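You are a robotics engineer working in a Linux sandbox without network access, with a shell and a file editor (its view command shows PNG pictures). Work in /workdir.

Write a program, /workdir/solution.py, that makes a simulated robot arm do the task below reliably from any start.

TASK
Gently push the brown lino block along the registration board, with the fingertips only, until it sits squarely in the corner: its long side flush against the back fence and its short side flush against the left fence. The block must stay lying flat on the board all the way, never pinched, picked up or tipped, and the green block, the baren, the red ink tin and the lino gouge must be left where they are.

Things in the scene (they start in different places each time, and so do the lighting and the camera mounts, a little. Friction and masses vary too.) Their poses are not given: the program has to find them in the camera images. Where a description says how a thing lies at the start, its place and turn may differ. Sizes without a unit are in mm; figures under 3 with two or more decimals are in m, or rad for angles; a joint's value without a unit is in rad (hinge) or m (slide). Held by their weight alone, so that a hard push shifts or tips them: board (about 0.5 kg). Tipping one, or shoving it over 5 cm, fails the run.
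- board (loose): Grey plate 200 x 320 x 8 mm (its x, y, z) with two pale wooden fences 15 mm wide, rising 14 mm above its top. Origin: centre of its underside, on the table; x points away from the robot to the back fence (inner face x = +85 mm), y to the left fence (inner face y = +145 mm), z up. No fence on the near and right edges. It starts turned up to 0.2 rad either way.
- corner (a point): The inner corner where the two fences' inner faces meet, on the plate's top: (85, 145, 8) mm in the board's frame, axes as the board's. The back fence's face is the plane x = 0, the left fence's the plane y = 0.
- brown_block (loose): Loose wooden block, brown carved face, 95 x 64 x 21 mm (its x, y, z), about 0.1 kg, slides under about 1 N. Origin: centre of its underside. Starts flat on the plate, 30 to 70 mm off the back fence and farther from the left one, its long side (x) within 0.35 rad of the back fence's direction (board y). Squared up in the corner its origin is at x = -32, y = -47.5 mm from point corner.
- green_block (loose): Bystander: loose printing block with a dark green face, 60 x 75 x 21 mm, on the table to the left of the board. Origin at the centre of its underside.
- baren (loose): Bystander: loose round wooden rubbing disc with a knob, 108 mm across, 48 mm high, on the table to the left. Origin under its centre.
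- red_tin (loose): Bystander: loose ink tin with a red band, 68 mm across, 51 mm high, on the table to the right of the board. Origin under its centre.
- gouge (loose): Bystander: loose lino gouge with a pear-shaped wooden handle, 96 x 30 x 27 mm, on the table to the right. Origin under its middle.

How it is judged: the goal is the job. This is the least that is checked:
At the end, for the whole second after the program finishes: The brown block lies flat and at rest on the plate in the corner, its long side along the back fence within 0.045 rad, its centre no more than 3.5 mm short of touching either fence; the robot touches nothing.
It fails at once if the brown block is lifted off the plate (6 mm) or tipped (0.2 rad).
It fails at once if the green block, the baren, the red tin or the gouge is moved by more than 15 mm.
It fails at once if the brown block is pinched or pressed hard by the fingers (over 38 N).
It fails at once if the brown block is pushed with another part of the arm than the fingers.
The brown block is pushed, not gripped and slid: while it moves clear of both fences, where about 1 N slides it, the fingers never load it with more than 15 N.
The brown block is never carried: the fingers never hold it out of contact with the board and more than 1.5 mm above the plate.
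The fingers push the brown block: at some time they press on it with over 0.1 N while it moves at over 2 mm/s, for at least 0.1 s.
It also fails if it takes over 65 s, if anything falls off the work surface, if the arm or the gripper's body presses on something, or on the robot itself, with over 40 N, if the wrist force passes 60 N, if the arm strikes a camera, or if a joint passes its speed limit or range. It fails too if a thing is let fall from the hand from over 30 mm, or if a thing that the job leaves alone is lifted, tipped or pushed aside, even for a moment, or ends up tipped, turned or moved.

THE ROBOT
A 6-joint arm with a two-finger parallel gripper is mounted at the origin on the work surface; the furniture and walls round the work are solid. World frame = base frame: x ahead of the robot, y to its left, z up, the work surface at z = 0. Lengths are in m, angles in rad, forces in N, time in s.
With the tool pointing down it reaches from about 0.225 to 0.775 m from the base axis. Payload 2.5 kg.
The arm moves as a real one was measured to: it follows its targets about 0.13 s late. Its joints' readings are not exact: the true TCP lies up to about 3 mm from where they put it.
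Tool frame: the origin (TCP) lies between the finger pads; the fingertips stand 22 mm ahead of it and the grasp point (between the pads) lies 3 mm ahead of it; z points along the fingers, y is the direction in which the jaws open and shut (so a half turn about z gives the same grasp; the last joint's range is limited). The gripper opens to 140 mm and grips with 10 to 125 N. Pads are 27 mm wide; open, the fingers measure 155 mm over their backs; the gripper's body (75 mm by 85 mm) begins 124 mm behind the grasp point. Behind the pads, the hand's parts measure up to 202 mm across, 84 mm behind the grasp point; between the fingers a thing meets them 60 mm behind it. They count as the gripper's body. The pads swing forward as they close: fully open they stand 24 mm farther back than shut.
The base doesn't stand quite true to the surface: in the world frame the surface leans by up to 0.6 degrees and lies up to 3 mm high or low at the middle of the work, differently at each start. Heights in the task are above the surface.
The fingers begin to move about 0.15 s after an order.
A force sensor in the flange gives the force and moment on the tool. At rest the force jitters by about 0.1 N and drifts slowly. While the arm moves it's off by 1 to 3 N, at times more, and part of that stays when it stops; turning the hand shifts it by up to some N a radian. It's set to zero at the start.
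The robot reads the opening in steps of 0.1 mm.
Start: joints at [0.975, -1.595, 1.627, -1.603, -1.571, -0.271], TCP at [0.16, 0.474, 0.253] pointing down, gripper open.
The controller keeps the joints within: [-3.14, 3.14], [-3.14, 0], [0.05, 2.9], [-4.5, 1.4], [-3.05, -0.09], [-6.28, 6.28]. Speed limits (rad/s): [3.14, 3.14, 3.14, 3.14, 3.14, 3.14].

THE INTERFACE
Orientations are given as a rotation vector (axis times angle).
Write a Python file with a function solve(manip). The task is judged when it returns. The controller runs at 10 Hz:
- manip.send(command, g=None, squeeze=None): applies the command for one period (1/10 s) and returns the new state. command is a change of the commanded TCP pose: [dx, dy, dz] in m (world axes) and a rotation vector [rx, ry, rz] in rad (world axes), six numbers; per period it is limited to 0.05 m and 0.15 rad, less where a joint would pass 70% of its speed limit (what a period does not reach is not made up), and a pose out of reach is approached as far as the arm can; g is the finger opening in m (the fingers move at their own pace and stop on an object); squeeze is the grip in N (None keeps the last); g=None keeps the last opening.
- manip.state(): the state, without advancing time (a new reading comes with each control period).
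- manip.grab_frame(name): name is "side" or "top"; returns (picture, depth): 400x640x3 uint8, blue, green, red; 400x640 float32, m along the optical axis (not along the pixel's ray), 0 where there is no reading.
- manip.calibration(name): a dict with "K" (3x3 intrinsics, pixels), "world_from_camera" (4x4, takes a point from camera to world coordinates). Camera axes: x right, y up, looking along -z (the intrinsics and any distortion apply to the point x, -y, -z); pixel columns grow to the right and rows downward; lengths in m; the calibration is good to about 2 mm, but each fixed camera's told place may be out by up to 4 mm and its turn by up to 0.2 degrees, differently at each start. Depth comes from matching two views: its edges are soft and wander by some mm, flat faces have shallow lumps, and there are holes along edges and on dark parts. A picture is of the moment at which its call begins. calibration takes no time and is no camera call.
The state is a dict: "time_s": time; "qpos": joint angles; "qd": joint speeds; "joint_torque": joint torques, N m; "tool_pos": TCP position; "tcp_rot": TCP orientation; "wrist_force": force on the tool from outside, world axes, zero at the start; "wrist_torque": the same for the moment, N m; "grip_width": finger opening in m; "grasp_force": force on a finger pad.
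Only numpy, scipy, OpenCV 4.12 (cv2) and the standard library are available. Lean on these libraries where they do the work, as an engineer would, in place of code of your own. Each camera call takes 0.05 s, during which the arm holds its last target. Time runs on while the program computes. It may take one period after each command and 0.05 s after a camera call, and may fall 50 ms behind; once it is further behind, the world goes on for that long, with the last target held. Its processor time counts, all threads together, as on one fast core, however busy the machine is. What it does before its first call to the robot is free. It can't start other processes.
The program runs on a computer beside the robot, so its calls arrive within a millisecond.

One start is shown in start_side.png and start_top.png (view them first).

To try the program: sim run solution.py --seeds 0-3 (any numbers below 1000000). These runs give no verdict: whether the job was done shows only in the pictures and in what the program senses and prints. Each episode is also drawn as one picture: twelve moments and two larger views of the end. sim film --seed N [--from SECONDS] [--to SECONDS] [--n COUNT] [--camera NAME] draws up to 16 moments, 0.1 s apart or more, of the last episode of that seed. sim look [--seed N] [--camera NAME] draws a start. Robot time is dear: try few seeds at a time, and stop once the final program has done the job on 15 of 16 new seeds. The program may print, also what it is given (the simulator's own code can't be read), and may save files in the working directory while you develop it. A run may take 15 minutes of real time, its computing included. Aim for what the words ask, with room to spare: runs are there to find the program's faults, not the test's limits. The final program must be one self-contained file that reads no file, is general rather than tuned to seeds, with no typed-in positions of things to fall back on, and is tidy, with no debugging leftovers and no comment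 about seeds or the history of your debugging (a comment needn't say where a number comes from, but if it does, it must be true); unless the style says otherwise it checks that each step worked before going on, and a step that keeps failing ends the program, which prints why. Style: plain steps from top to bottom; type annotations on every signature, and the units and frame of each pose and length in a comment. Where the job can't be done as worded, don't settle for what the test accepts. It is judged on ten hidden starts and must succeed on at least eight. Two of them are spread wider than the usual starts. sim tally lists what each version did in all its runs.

View /workdir/start_side.png

View /workdir/start_top.png

```bash
cd /workdir; ls -la; sim --help; sim run --help; sim film --help; sim look --help; python3 -V; python3 -c "import matplotlib; print(matplotlib.__version__)"; nproc
```

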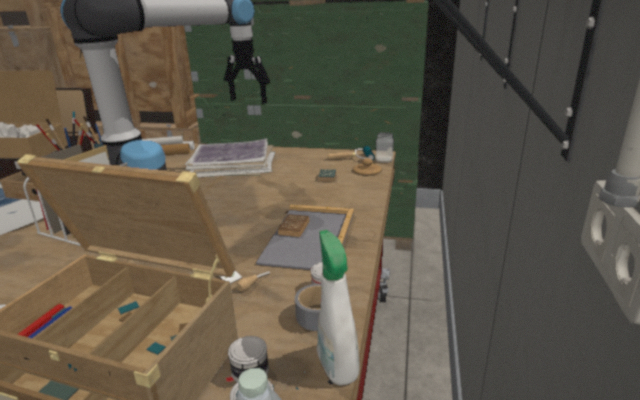

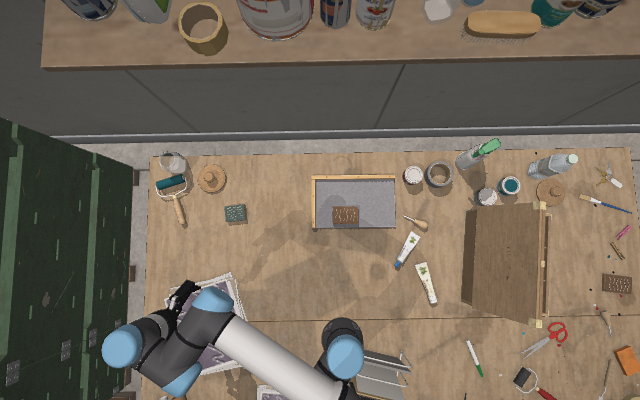

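```text
total 752
drwxr-xr-x  3 agent agent   4096 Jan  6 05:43 .
drwxr-xr-x 23 root  root    4096 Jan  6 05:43 ..
drwxr-xr-x  2 agent agent   4096 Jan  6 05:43 pics
-rw-r--r--  1 agent agent 381501 Jan  1  1970 start_side.png
-rw-r--r--  1 agent agent 369142 Jan  1  1970 start_top.png
usage: sim [-h] {run,look,film,tally} ...

positional arguments:
  {run,look,film,tally}

options:
  -h, --help            show this help message and exit
usage: sim run [-h] [--seeds SEEDS] [--film] program

positional arguments:
  program

options:
  -h, --help     show this help message and exit
  --seeds SEEDS
  --film
usage: sim film [-h] [--seed SEED] [--from START] [--to STOP] [--n N]
                [--camera CAMERA]

options:
  -h, --help       show this help message and exit
  --seed SEED
  --from START
  --to STOP
  --n N
  --camera CAMERA
usage: sim look [-h] [--seed SEED] [--camera CAMERA]

options:
  -h, --help       show this help message and exit
  --seed SEED
  --camera CAMERA
Python 3.13.15
4
Traceback (most recent call last):
  File "<string>", line 1, in <module>
    import matplotlib; print(matplotlib.__version__)
    ^^^^^^^^^^^^^^^^^
ModuleNotFoundError: No module named 'matplotlib'
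```

```bash
cd /workdir; mkdir -p data; cat > cap.py <<'E'
import numpy as np, pickle, time, os
def solve(manip):
    d={'state':manip.state()}
    for n in ('top','side'):
        d[n+'_cal']=manip.calibration(n)
        d[n]=[manip.grab_frame(n) for _ in range(6)]
    print(d['state'], d['top_cal'], d['side_cal'])
    k=len(os.listdir('data'))
    pickle.dump(d,open('data/c%d_%d.pkl'%(k,os.getpid()),'wb'))
E
sim run cap.py --seeds 0-5; ls data pics
```

```text
seed 0: ran (1.9 s)
  peaks (forces smoothed over 0.04 s; joint_speed as a share of its limit): {'wrist_N': 0.02, 'joint_speed': 0.0}
  printed:
    {'time_s': 0.0, 'qpos': array([ 0.9747  , -1.5945  ,  1.6272  , -1.6035  , -1.5708  , -0.271308]), 'qd': array([ 1.09823966e-03, -5.20971694e-04, -2.05415457e-03, -1.71155135e-03,
           -1.83383283e-03, -9.08936260e-06]), 'joint_torque': array([ 2.22742686e-02, -2.25210011e+01, -2.37013852e+01, -2.67262086e+00,
           -1.57755793e-02,  1.33806238e-02]), 'tool_pos': array([0.15955613, 0.47386732, 0.25319886]), 'tcp_rot': array([2.55137785e+00, 1.83304712e+00, 7.40433877e-06]), 'wrist_force': array([0., 0., 0.]), 'wrist_torque': array([-2.89823793e-05, -4.07791336e-04,  2.46677220e-04]), 'grasp_force': 0.0, 'grip_width': 0.139968} {'K': array([[353.31856712,   0.        , 320.61191488],
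           [  0.        , 353.31856712, 199.62322236],
           [  0.        ,   0.        ,   1.        ]]), 'world_from_camera': array([[ 0.00408388,  0.9943748 , -0.10583988,  0.38197319],
           [-0.99998531,  0.00368376, -0.00397559,  0.06242741],
           [-0.00356333,  0.10585456,  0.99437524,  1.34995375],
           [ 0.        ,  0.        ,  0.        ,  1.        ]])} {'K': array([[448.22163728,   0.        , 321.80994223],
           [  0.        , 448.22163728, 201.12394318],
           [  0.        ,   0.        ,   1.        ]]), 'world_from_camera': array([[ 0.97924498, -0.06621737,  0.19155814,  0.75266073],
           [ 0.20185756,  0.40369624, -0.89234683, -1.12256467],
           [-0.01824243,  0.91249362,  0.408684  ,  0.58044867],
           [ 0.        ,  0.        ,  0.        ,  1.        ]])}
seed 1: ran (1.9 s)
  peaks (forces smoothed over 0.04 s; joint_speed as a share of its limit): {'wrist_N': 0.02, 'joint_speed': 0.0}
  printed:
    {'time_s': 0.0, 'qpos': array([ 0.9747  , -1.5945  ,  1.6272  , -1.6035  , -1.5708  , -0.271296]), 'qd': array([-5.53434630e-04,  5.39878532e-04, -2.43587065e-03,  2.52053856e-05,
            2.32526163e-03,  1.69100265e-03]), 'joint_torque': array([-2.02132376e-01, -2.21503153e+01, -2.37085702e+01, -2.68551083e+00,
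            1.48547551e-02,  3.11413295e-02]), 'tool_pos': array([0.15955613, 0.47386732, 0.25319886]), 'tcp_rot': array([2.55138885e+00, 1.83303181e+00, 7.40435934e-06]), 'wrist_force': array([0., 0., 0.]), 'wrist_torque': array([0.00472653, 0.00315084, 0.00178101]), 'grasp_force': 0.0, 'grip_width': 0.139968} {'K': array([[353.31856712,   0.        , 320.61191488],
           [  0.        , 353.31856712, 199.62322236],
           [  0.        ,   0.        ,   1.        ]]), 'world_from_camera': array([[-0.01927556,  0.9971412 , -0.07306077,  0.39512389],
           [-0.99978924, -0.01870706,  0.00845763,  0.05923187],
           [ 0.0070667 ,  0.0732084 ,  0.99729163,  1.34515714],
           [ 0.        ,  0.        ,  0.        ,  1.        ]])} {'K': array([[448.22163728,   0.        , 321.80994223],
           [  0.        , 448.22163728, 201.12394318],
           [  0.        ,   0.        ,   1.        ]]), 'world_from_camera': array([[ 0.97503011, -0.08166374,  0.20651227,  0.77511294],
           [ 0.22133004,  0.43334202, -0.87362905, -1.11378314],
           [-0.01814663,  0.89752199,  0.44059615,  0.60564844],
           [ 0.        ,  0.        ,  0.        ,  1.        ]])}
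seed 2: ran (1.9 s)
  peaks (forces smoothed over 0.04 s; joint_speed as a share of its limit): {'wrist_N': 0.02, 'joint_speed': 0.0}
  printed:
    {'time_s': 0.0, 'qpos': array([ 0.9747  , -1.5945  ,  1.6272  , -1.6035  , -1.5708  , -0.271296]), 'qd': array([-0.00078822, -0.00115642,  0.00183078,  0.00067854,  0.00156357,
           -0.00158599]), 'joint_torque': array([ 7.65804007e-02, -2.26902871e+01, -2.36961411e+01, -2.66846170e+00,
           -1.11301512e-02, -2.40667256e-02]), 'tool_pos': array([0.15955613, 0.47386732, 0.25319886]), 'tcp_rot': array([2.55138885e+00, 1.83303181e+00, 7.40435934e-06]), 'wrist_force': array([0., 0., 0.]), 'wrist_torque': array([-7.25576513e-05,  6.86662049e-04,  5.17807355e-04]), 'grasp_force': 0.0, 'grip_width': 0.139968} {'K': array([[353.31856712,   0.        , 320.61191488],
           [  0.        , 353.31856712, 199.62322236],
           [  0.        ,   0.        ,   1.        ]]), 'world_from_camera': array([[-0.02899353,  0.99420409, -0.10352586,  0.3660965 ],
           [-0.99950406, -0.03010866, -0.00922475,  0.04241865],
           [-0.01228831,  0.10320706,  0.99458398,  1.3700333 ],
           [ 0.        ,  0.        ,  0.        ,  1.        ]])} {'K': array([[448.22163728,   0.        , 321.80994223],
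           [  0.        , 448.22163728, 201.12394318],
           [  0.        ,   0.        ,   1.        ]]), 'world_from_camera': array([[ 0.97886661, -0.0719821 ,  0.1914125 ,  0.77356124],
           [ 0.20413383,  0.39990829, -0.89353385, -1.12454787],
           [-0.012229  ,  0.91372421,  0.40615085,  0.59374854],
           [ 0.        ,  0.        ,  0.        ,  1.        ]])}
seed 3: ran (1.9 s)
  peaks (forces smoothed over 0.04 s; joint_speed as a share of its limit): {'wrist_N': 0.04, 'joint_speed': 0.0}
  printed:
    {'time_s': 0.0, 'qpos': array([ 0.9747  , -1.5945  ,  1.6272  , -1.6035  , -1.5708  , -0.271296]), 'qd': array([-0.00119287,  0.00118696,  0.00036728,  0.00124535, -0.00074984,
           -0.0015292 ]), 'joint_torque': array([ 2.73716151e-01, -2.27930298e+01, -2.37008259e+01, -2.62906731e+00,
            2.20334592e-02, -4.76187864e-03]), 'tool_pos': array([0.15955613, 0.47386732, 0.25319886]), 'tcp_rot': array([2.55138885e+00, 1.83303181e+00, 7.40435934e-06]), 'wrist_force': array([0., 0., 0.]), 'wrist_torque': array([-0.00372094,  0.0005828 ,  0.00283656]), 'grasp_force': 0.0, 'grip_width': 0.139968} {'K': array([[353.31856712,   0.        , 320.61191488],
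           [  0.        , 353.31856712, 199.62322236],
           [  0.        ,   0.        ,   1.        ]]), 'world_from_camera': array([[-0.01249208,  0.99502319, -0.09885746,  0.37044659],
           [-0.9998915 , -0.01320232, -0.00653355,  0.04744858],
           [-0.00780618,  0.09876512,  0.99508015,  1.36255317],
           [ 0.        ,  0.        ,  0.        ,  1.        ]])} {'K': array([[448.22163728,   0.        , 321.80994223],
           [  0.        , 448.22163728, 201.12394318],
           [  0.        ,   0.        ,   1.        ]]), 'world_from_camera': array([[ 0.97805779, -0.11857664,  0.17129666,  0.74630268],
           [ 0.20541864,  0.41182232, -0.88780942, -1.12546638],
           [ 0.03472967,  0.90351644,  0.42714388,  0.59499915],
           [ 0.        ,  0.        ,  0.        ,  1.        ]])}
seed 4: ran (1.9 s)
  peaks (forces smoothed over 0.04 s; joint_speed as a share of its limit): {'wrist_N': 0.02, 'joint_speed': 0.0}
  printed:
    {'time_s': 0.0, 'qpos': array([ 0.9747  , -1.5945  ,  1.6272  , -1.6035  , -1.5708  , -0.271296]), 'qd': array([-0.0002452 ,  0.00031418, -0.00070919, -0.00076887, -0.00110771,
            0.0009767 ]), 'joint_torque': array([-1.48384854e-01, -2.22206021e+01, -2.37340937e+01, -2.67738958e+00,
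           -4.36618202e-02, -1.83790409e-02]), 'tool_pos': array([0.15955613, 0.47386732, 0.25319886]), 'tcp_rot': array([2.55138885e+00, 1.83303181e+00, 7.40435934e-06]), 'wrist_force': array([0., 0., 0.]), 'wrist_torque': array([ 0.00066007, -0.00123454,  0.00577705]), 'grasp_force': 0.0, 'grip_width': 0.139968} {'K': array([[353.31856712,   0.        , 320.61191488],
           [  0.        , 353.31856712, 199.62322236],
           [  0.        ,   0.        ,   1.        ]]), 'world_from_camera': array([[-0.0314747 ,  0.99427461, -0.10211435,  0.39366032],
           [-0.99947637, -0.03054198,  0.0106851 ,  0.05936246],
           [ 0.00750515,  0.10239719,  0.99471528,  1.34544335],
           [ 0.        ,  0.        ,  0.        ,  1.        ]])} {'K': array([[448.22163728,   0.        , 321.80994223],
           [  0.        , 448.22163728, 201.12394318],
           [  0.        ,   0.        ,   1.        ]]), 'world_from_camera': array([[ 0.97641789, -0.10561105,  0.18829341,  0.76278692],
           [ 0.21533617,  0.41404941, -0.88441699, -1.11107941],
           [ 0.01544143,  0.90410696,  0.42702713,  0.61138409],
           [ 0.        ,  0.        ,  0.        ,  1.        ]])}
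seed 5: ran (1.9 s)
  peaks (forces smoothed over 0.04 s; joint_speed as a share of its limit): {'wrist_N': 0.02, 'joint_speed': 0.0}
  printed:
    {'time_s': 0.0, 'qpos': array([ 0.9747  , -1.5945  ,  1.6272  , -1.6035  , -1.5708  , -0.271308]), 'qd': array([ 0.0006221 ,  0.00274712, -0.00091531, -0.00250219,  0.00111672,
           -0.00043928]), 'joint_torque': array([ 2.11273692e-02, -2.27897102e+01, -2.37365741e+01, -2.63946005e+00,
           -5.50186685e-02,  1.55991867e-02]), 'tool_pos': array([0.15955613, 0.47386732, 0.25319886]), 'tcp_rot': array([2.55137785e+00, 1.83304712e+00, 7.40433877e-06]), 'wrist_force': array([0., 0., 0.]), 'wrist_torque': array([-0.00555978, -0.00195544, -0.00047433]), 'grasp_force': 0.0, 'grip_width': 0.139968} {'K': array([[353.31856712,   0.        , 320.61191488],
           [  0.        , 353.31856712, 199.62322236],
           [  0.        ,   0.        ,   1.        ]]), 'world_from_camera': array([[-0.01846094,  0.99340075, -0.11319958,  0.35981627],
           [-0.99980652, -0.01911077, -0.00465797,  0.04576086],
           [-0.00679056,  0.11309169,  0.99356135,  1.37033278],
           [ 0.        ,  0.        ,  0.        ,  1.        ]])} {'K': array([[448.22163728,   0.        , 321.80994223],
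           [  0.        , 448.22163728, 201.12394318],
           [  0.        ,   0.        ,   1.        ]]), 'world_from_camera': array([[ 0.97520331, -0.07441555,  0.20842462,  0.78225063],
           [ 0.22068387,  0.39782268, -0.89052555, -1.12915219],
           [-0.01664709,  0.91443941,  0.4043803 ,  0.58101826],
           [ 0.        ,  0.        ,  0.        ,  1.        ]])}
6 run
data:
c0_869.pkl
c1_864.pkl
c2_867.pkl
c3_870.pkl
c4_905.pkl
c5_902.pkl

pics:
```

```bash
cd /workdir; cat > view.py <<'E'
import numpy as np, pickle, glob, cv2
def cloud(dep,cal):
    K=cal['K'];T=cal['world_from_camera']
    v,u=np.mgrid[:400,:640]
    p=np.stack([(u-K[0,2])/K[0,0]*dep,-(v-K[1,2])/K[1,1]*dep,-dep],-1)
    return p@T[:3,:3].T+T[:3,3]
def proj(P,cal):
    K=cal['K'];T=cal['world_from_camera']
    p=(P-T[:3,3])@T[:3,:3]
    return np.stack([K[0,2]+K[0,0]*p[...,0]/-p[...,2],K[1,2]+K[1,1]*p[...,1]/p[...,2]],-1)
if __name__=='__main__':
  rows=[]
  for f in sorted(glob.glob('data/c*.pkl')):
    d=pickle.load(open(f,'rb'));row=[]
    for n in('top','side'):
        cal=d[n+'_cal'];im,dep=d[n][0]
        c=proj(np.array([.58,0,0.]),cal).astype(int)
        s=np.s_[c[1]-45:c[1]+45,c[0]-70:c[0]+70]
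        z=cloud(dep,cal)[...,2]
        zc=cv2.applyColorMap(np.clip((z+.01)/.05*255,0,255).astype(np.uint8),cv2.COLORMAP_TURBO);zc[dep==0]=0
        row+=[cv2.resize(a[s],None,fx=3.5,fy=3.5,interpolation=cv2.INTER_NEAREST) for a in(im,zc)]
        D=np.array([x[1] for x in d[n]])[:,s[0],s[1]];I=np.array([x[0] for x in d[n]])[:,s[0],s[1]]
        print(f,n,np.median(D.std(0)),np.median(I.std(0)))
    rows.append(np.hstack(row))
  cv2.imwrite('v.png',np.vstack(rows))
E
python3 view.py
```

View /workdir/v.png

```text
data/c0_869.pkl top 0.0029227831 0.6871842709362768
data/c0_869.pkl side 0.003685684 1.2909944487358056
data/c1_864.pkl top 0.0028239144 0.6871842709362768
data/c1_864.pkl side 0.0036596425 1.3437096247164249
data/c2_867.pkl top 0.0028888977 0.6871842709362768
data/c2_867.pkl side 0.0036687008 1.3437096247164249
data/c3_870.pkl top 0.0028962833 0.6871842709362768
data/c3_870.pkl side 0.0039514424 1.3437096247164249
data/c4_905.pkl top 0.002962188 0.6871842709362768
data/c4_905.pkl side 0.0037413067 1.247219128924647
data/c5_902.pkl top 0.002885999 0.6871842709362768
data/c5_902.pkl side 0.0038304683 1.3437096247164249
```

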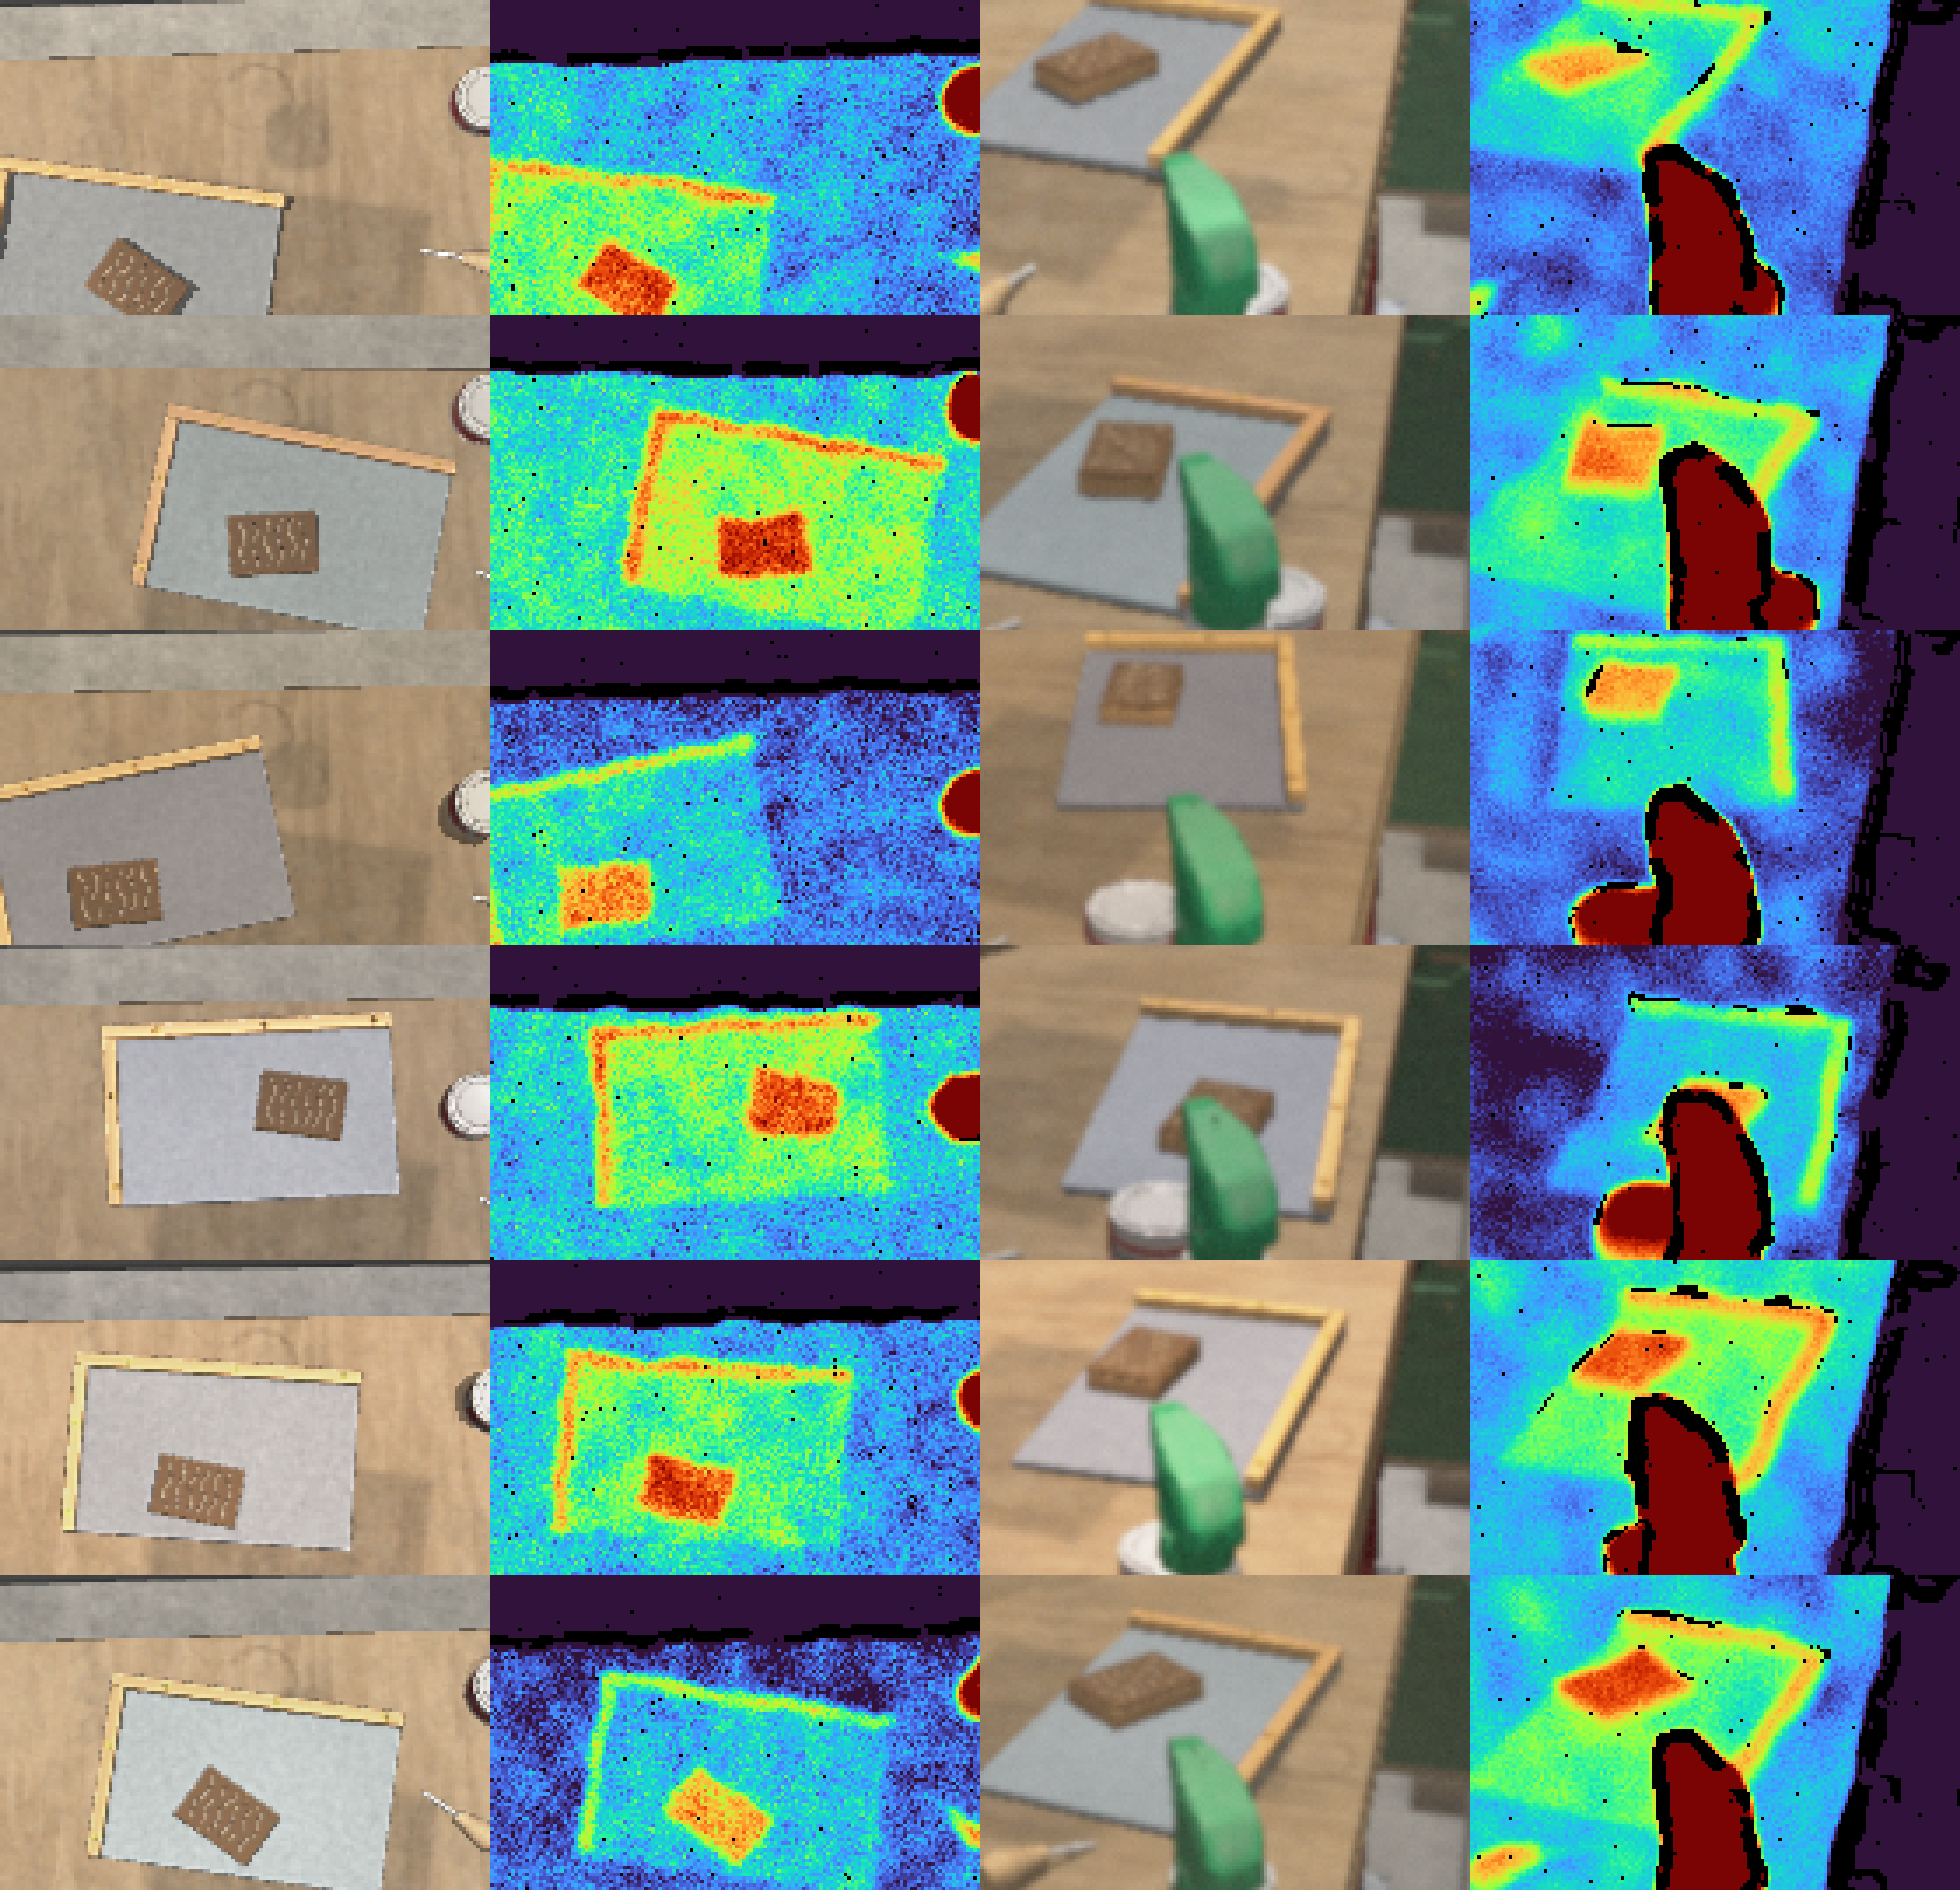

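```bash
cd /workdir; cat > v2.py <<'E'
from view import *
rows=[]
for f in sorted(glob.glob('data/c*.pkl'))[:4]:
    d=pickle.load(open(f,'rb'));cal=d['top_cal']
    im=np.mean([x[0] for x in d['top']],0).astype(np.float32)
    c=proj(np.array([.56,0.04,0.]),cal).astype(int)
    s=np.s_[c[1]-42:c[1]+42,c[0]-65:c[0]+65]
    ch=(im[...,2]-im[...,0])/(im[...,2]+im[...,0]+1)
    zc=cv2.applyColorMap(np.clip((ch+.1)/.5*255,0,255).astype(np.uint8),cv2.COLORMAP_TURBO)
    rows.append(np.hstack([cv2.resize(a[s],None,fx=6,fy=6,interpolation=cv2.INTER_NEAREST) for a in(im.astype(np.uint8),zc)]))
cv2.imwrite('v.png',np.vstack(rows))
E
python3 v2.py
```

View /workdir/v.png

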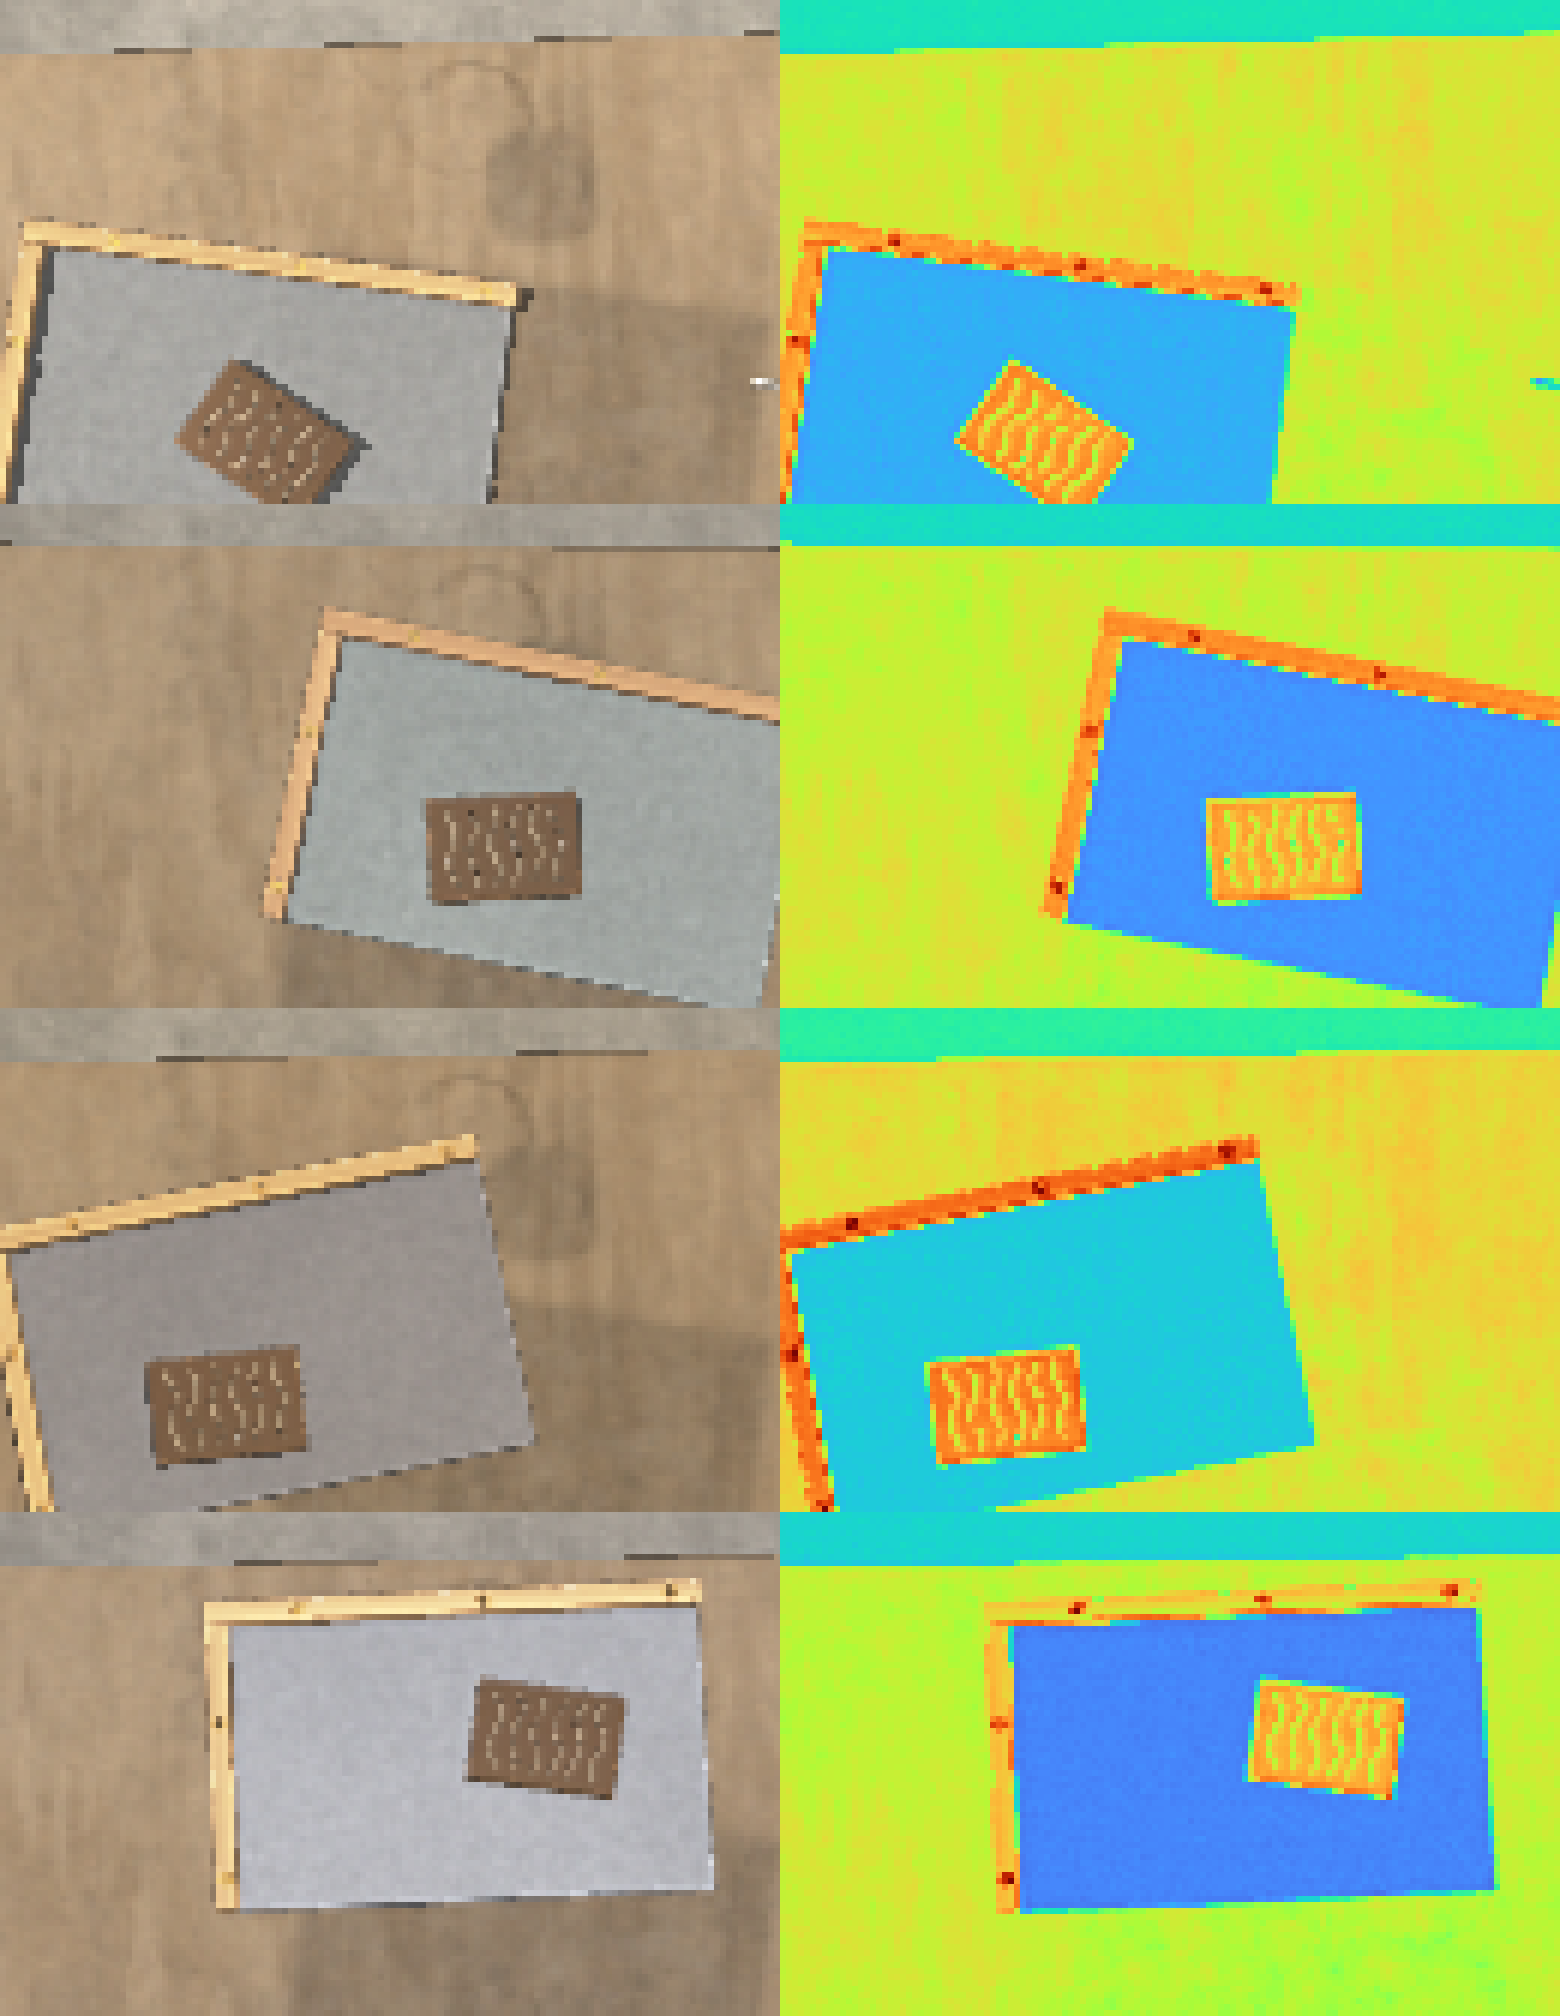

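```bash
cd /workdir; cat > vision.py <<'E'
from dataclasses import dataclass
from typing import Any

import cv2
import numpy as np
from scipy.ndimage import map_coordinates
from scipy.optimize import least_squares
from scipy.spatial.transform import Rotation

# Sizes, m. Board frame: x towards the back fence, y towards the left fence.
PLATE_TOP = 0.008                        # above the table
FENCE_HEIGHT = 0.014                     # above the plate
BLOCK_HEIGHT = 0.021
PLATE_LOW = np.array([-0.100, -0.160])   # near right corner of the plate, board frame
CORNER = np.array([0.085, 0.145])        # inner corner of the fences, board frame
BLOCK_HALF = np.array([0.032, 0.0475])   # half sizes along board x and y when squared up

WARMTH_STEP = 0.09                       # wood is at least this much warmer than the plate


class Failure(Exception):
    """A step did not work; the message says why."""


@dataclass
class Pose:
    """A pose on the table: place (m) and turn about z (rad), world frame."""
    xy: np.ndarray
    yaw: float

    def axes(self) -> np.ndarray:
        """The pose's x and y axes as rows, world frame."""
        c, s = np.cos(self.yaw), np.sin(self.yaw)
        return np.array([[c, s], [-s, c]])

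    def to_world(self, points: np.ndarray) -> np.ndarray:
        """Points (m) from this pose's frame to the world frame."""
        return points @ self.axes() + self.xy

    def to_local(self, points: np.ndarray) -> np.ndarray:
        """Points (m) from the world frame to this pose's frame."""
        return (points - self.xy) @ self.axes().T


class TopView:
    """An average of a few pictures from the top camera."""

    def __init__(self, manip: Any, count: int = 3) -> None:
        calibration = manip.calibration("top")
        self.K = np.asarray(calibration["K"])
        pose = np.asarray(calibration["world_from_camera"])
        self.origin = pose[:3, 3]                          # m, world frame
        self.turn = pose[:3, :3] * [1.0, -1.0, -1.0]       # world from OpenCV camera axes
        frames = [manip.grab_frame("top") for _ in range(count)]
        picture = sum(f[0].astype(np.float32) for f in frames) / count
        blue, red = picture[..., 0], picture[..., 2]
        # Warmth is high on wood and low on the grey plate, in light and shadow alike.
        self.warmth = (red - blue) / (red + blue + 1.0)
        self.depth = np.max([f[1] for f in frames], axis=0)   # m, 0 only where no frame has a reading

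    def rays(self, pixels: np.ndarray) -> np.ndarray:
        """World directions, per m of depth, through pixels (column, row)."""
        return np.c_[pixels, np.ones(len(pixels))] @ (self.turn @ np.linalg.inv(self.K)).T

    def on_level(self, pixels: np.ndarray, z: float) -> np.ndarray:
        """World xy (m) at which the pixels' rays cross world height z (m)."""
        rays = self.rays(pixels)
        return self.origin[:2] + rays[:, :2] * ((z - self.origin[2]) / rays[:, 2:])

    def warmth_at(self, xy: np.ndarray, z: float) -> np.ndarray:
        """Warmth seen at world places xy (m, any leading shape) of world height z (m)."""
        points = np.concatenate([xy, np.full(xy.shape[:-1] + (1,), z)], axis=-1)
        image = (points - self.origin) @ self.turn @ self.K.T
        return map_coordinates(self.warmth, [image[..., 1] / image[..., 2], image[..., 0] / image[..., 2]], order=1)


def fit_rectangle(xy: np.ndarray) -> tuple[Pose, np.ndarray]:
    """Smallest rectangle round world points (m): its pose, x along the short side, and its sizes (m)."""
    centre, size, degrees = cv2.minAreaRect(xy.astype(np.float32))
    yaw = np.radians(degrees) + (np.pi / 2 if size[0] > size[1] else 0.0)
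    return Pose(np.array(centre), (yaw + np.pi / 2) % np.pi - np.pi / 2), np.sort(size)


def edge_points(view: TopView, pose: Pose, low: np.ndarray, high: np.ndarray, axis: int, side: int,
                grey_side: int, rise: float, grey: float) -> np.ndarray:
    """World xy (m) of points on one edge between grey plate and wood.

    The edge is the low (side -1) or high (side +1) face, along `axis`, of the rectangle low..high
    (m, frame of `pose`). The plate lies on `grey_side` of it; the wood stands `rise` (m) above the plate.
    """
    along = np.arange(low[1 - axis] + 0.006, high[1 - axis] - 0.006, 0.002)
    across = np.linspace(0.009, -0.009, 37) * grey_side          # m, from the plate into the wood
    face = high[axis] if side > 0 else low[axis]
    local = np.empty((len(along), len(across), 2))
    local[..., axis], local[..., 1 - axis] = face + across, along[:, None]
    # The camera sees a face's foot if the face is turned towards it, else the face's top.
    foot_seen = (pose.to_local(view.origin[:2])[axis] - face) * grey_side > 0
    warmth = view.warmth_at(pose.to_world(local), PLATE_TOP + (0.0 if foot_seen else rise)) - grey
    clean = (np.abs(warmth[:, :3]).max(axis=1) < WARMTH_STEP / 2) & (warmth[:, -8:].max(axis=1) > WARMTH_STEP)
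    if clean.sum() < 6:
        return np.empty((0, 2))
    warmth, local = warmth[clean], local[clean]
    half = max(np.median(warmth[:, -8:].max(axis=1)), WARMTH_STEP) / 2
    rows, after = np.arange(len(warmth)), np.maximum(np.argmax(warmth > half, axis=1), 1)
    before = after - 1
    share = (half - warmth[rows, before]) / (warmth[rows, after] - warmth[rows, before] + 1e-9)
    share = np.clip(share, 0.0, 1.0)[:, None]
    return pose.to_world(local[rows, before] * (1 - share) + local[rows, after] * share)


def fit_edges(view: TopView, pose: Pose, low: np.ndarray, high: np.ndarray, grey_inside: bool,
              rises: tuple[float, float], grey: float, name: str) -> Pose:
    """Refine the pose of the rectangle low..high (m, its own frame) on the edges in the picture.

    `rises` are the heights (m above the plate) of the wood at its low faces and at its high faces.
    """
    for _ in range(3):
        edges = []
        for axis in (0, 1):
            for side, face, rise in ((-1, low[axis], rises[0]), (1, high[axis], rises[1])):
                points = edge_points(view, pose, low, high, axis, side, -side if grey_inside else side, rise, grey)
                if len(points):
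                    edges.append((axis, face, points))
        if {edge[0] for edge in edges} != {0, 1}:
            raise Failure(f"too little of the {name}'s outline is in view")

        def misses(p: np.ndarray) -> np.ndarray:
            """Distances (m) of the edge points from the rectangle at world x, y (m) and yaw (rad)."""
            trial = Pose(p[:2], p[2])
            return np.concatenate([trial.to_local(points)[:, axis] - face for axis, face, points in edges])

        fit = least_squares(misses, [*pose.xy, pose.yaw], loss="soft_l1", f_scale=0.0015, x_scale=[1, 1, 10],
                            gtol=None, xtol=1e-5)
        pose = Pose(fit.x[:2], fit.x[2])
    if DEBUG: print('  ',name,[(a,round(f*1e3),len(p),round(float(np.mean(pose.to_local(p)[:,a]-f))*1e3,2),round(float(np.std(pose.to_local(p)[:,a]-f))*1e3,2)) for a,f,p in edges])
    if np.median(np.abs(fit.fun)) > 0.002:
        raise Failure(f"the outline in the picture does not fit the {name}")
    return pose


def find_board(view: TopView) -> tuple[Pose, float]:
    """The board's pose (world frame) and the warmth of its plate."""
    rows, columns = np.indices(view.depth.shape)
    down = (view.turn @ np.linalg.inv(view.K))[2]
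    height = view.origin[2] + view.depth * (down[0] * columns + down[1] * rows + down[2])   # m, world z
    level = (view.depth > 0) & (np.abs(height) < 0.035)
    grey = (level & (view.warmth < np.median(view.warmth[level]) - WARMTH_STEP)).astype(np.uint8)
    grey = cv2.morphologyEx(grey, cv2.MORPH_OPEN, np.ones((3, 3), np.uint8))
    best = None
    for outline in cv2.findContours(grey, cv2.RETR_EXTERNAL, cv2.CHAIN_APPROX_SIMPLE)[0]:
        if cv2.contourArea(outline) > 1000:
            pose, size = fit_rectangle(view.on_level(outline[:, 0], PLATE_TOP))
            miss = np.abs(size - (CORNER - PLATE_LOW)).max()
            if miss < 0.02 and (best is None or miss < best[0]):
                best = miss, pose, outline
    if best is None:
        raise Failure("no grey plate of the board's size is in view")
    _, pose, outline = best
    inside = cv2.drawContours(np.zeros_like(grey), [outline], 0, 1, cv2.FILLED) & grey
    warmth = float(np.median(view.warmth[inside > 0]))
    pose = Pose(pose.to_world(-(CORNER + PLATE_LOW) / 2), pose.yaw)
    return fit_edges(view, pose, PLATE_LOW, CORNER, True, (0.0, FENCE_HEIGHT), warmth, "board"), warmth


def find_block(view: TopView, board: Pose, grey: float) -> Pose:
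    """The pose (world frame, x along its short side) of the wooden thing on the plate."""
    margin = 0.005                                               # m, keeps the fences and the table out
    xs, ys = (np.arange(low + margin, high - margin, 0.002) for low, high in zip(PLATE_LOW, CORNER))
    grid = board.to_world(np.stack(np.meshgrid(xs, ys, indexing="ij"), axis=-1))
    wood = (view.warmth_at(grid, PLATE_TOP + BLOCK_HEIGHT / 2) > grey + WARMTH_STEP).astype(np.uint8)
    wood = cv2.morphologyEx(wood, cv2.MORPH_OPEN, np.ones((5, 5), np.uint8), borderValue=0)
    outlines = cv2.findContours(wood, cv2.RETR_EXTERNAL, cv2.CHAIN_APPROX_SIMPLE)[0]
    if not outlines:
        raise Failure("no block is in view on the plate")
    cells = max(outlines, key=cv2.contourArea)[:, 0]
    pose, size = fit_rectangle(grid[cells[:, 1], cells[:, 0]])
    if np.abs(size - 2 * BLOCK_HALF).max() > 0.018:
        raise Failure("the thing on the plate is not of the block's size")
    return fit_edges(view, pose, -BLOCK_HALF, BLOCK_HALF, False, (BLOCK_HEIGHT, BLOCK_HEIGHT), grey, "block")
DEBUG=True
E
cat > tv.py <<'E'
import pickle,glob,time,sys
from vision import *
class M:
    def __init__(s,d): s.d=d;s.i=0
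    def calibration(s,n): return s.d[n+'_cal']
    def grab_frame(s,n): s.i+=1; return s.d[n][s.i%6]
for f in sorted(glob.glob('data/c*.pkl')):
    m=M(pickle.load(open(f,'rb')));t=time.process_time()
    v=TopView(m);b,g=find_board(v);k=find_block(v,b,g)
    print(b,round(g,3),(CORNER-BLOCK_HALF-b.to_local(k.xy))*1e3,k.yaw-b.yaw,time.process_time()-t)
E
python3 tv.py
```

```text
   board [(0, -100, 147, -0.29, 0.49), (0, 85, 147, 0.31, 0.62), (1, -160, 87, -1.02, 0.46), (1, 145, 87, 1.01, 0.41)]
   block [(0, -32, 42, -0.19, 0.31), (0, 32, 42, 0.19, 0.28), (1, -48, 26, 0.71, 0.24), (1, 48, 26, -0.71, 0.22)]
Pose(xy=array([0.46516773, 0.13477208]), yaw=np.float64(-0.16497521096272172)) 0.016 [ 75.26347524 110.52688109] -0.46809654243103405 0.029134989999999972
   board [(0, -100, 147, -0.76, 0.41), (0, 85, 147, 0.79, 0.52), (1, -160, 87, 0.19, 0.45), (1, 145, 87, -0.17, 0.35)]
   block [(0, -32, 42, 0.04, 0.41), (0, 32, 42, -0.03, 0.34), (1, -48, 26, 0.42, 0.31), (1, 48, 26, -0.45, 0.48)]
Pose(xy=array([ 0.52809667, -0.04993952]), yaw=np.float64(-0.19661811583312663)) -0.004 [81.27549408 79.037347  ] 0.25743545550572694 0.02278165000000021
   board [(0, -100, 147, 0.02, 0.43), (0, 85, 147, -0.03, 0.49), (1, -160, 87, 0.12, 0.36), (1, 145, 87, -0.11, 0.23)]
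   block [(0, -32, 42, 0.13, 0.29), (0, 32, 42, -0.13, 0.35), (1, -48, 26, 0.88, 0.34), (1, 48, 26, -0.85, 0.23)]
Pose(xy=array([0.51325479, 0.12764092]), yaw=np.float64(0.1779477996814291)) 0.039 [91.83027653 71.28668914] -0.08958325300489227 0.018857260000000098
   board [(0, -100, 147, -0.5, 0.48), (0, 85, 147, 0.54, 0.64), (1, -160, 87, 0.23, 0.35), (1, 145, 87, -0.27, 0.7)]
   block [(0, -32, 42, 0.89, 0.59), (0, 32, 42, -0.8, 0.3), (1, -48, 26, 0.98, 0.48), (1, 48, 26, -0.91, 0.24)]
Pose(xy=array([ 5.73593762e-01, -2.08038303e-04]), yaw=np.float64(0.03401348971522659)) -0.016 [ 51.70364259 152.9744516 ] -0.185392134644333 0.018884279999999976
   board [(0, -100, 147, -0.22, 0.5), (0, 85, 147, 0.24, 0.57), (1, -160, 87, 0.41, 0.46), (1, 145, 87, -0.41, 0.75)]
   block [(0, -32, 42, 0.66, 0.58), (0, 32, 42, -0.59, 0.32), (1, -48, 26, 0.88, 0.43), (1, 48, 26, -0.84, 0.31)]
Pose(xy=array([0.54393776, 0.04240633]), yaw=np.float64(-0.08889276131690693)) 0.022 [99.68358711 85.18322906] -0.12524031957461265 0.02007385000000017
   board [(0, -100, 147, -0.29, 0.45), (0, 85, 147, 0.3, 0.46), (1, -160, 87, 0.07, 0.4), (1, 145, 87, -0.05, 0.62)]
   block [(0, -32, 42, 0.57, 0.33), (0, 32, 42, -0.56, 0.23), (1, -48, 26, 0.84, 0.26), (1, 48, 26, -0.83, 0.21)]
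Pose(xy=array([0.52681109, 0.00642811]), yaw=np.float64(-0.17125098380009893)) -0.011 [90.29970869 81.90083715] -0.48349187508173697 0.022822780000000042
```

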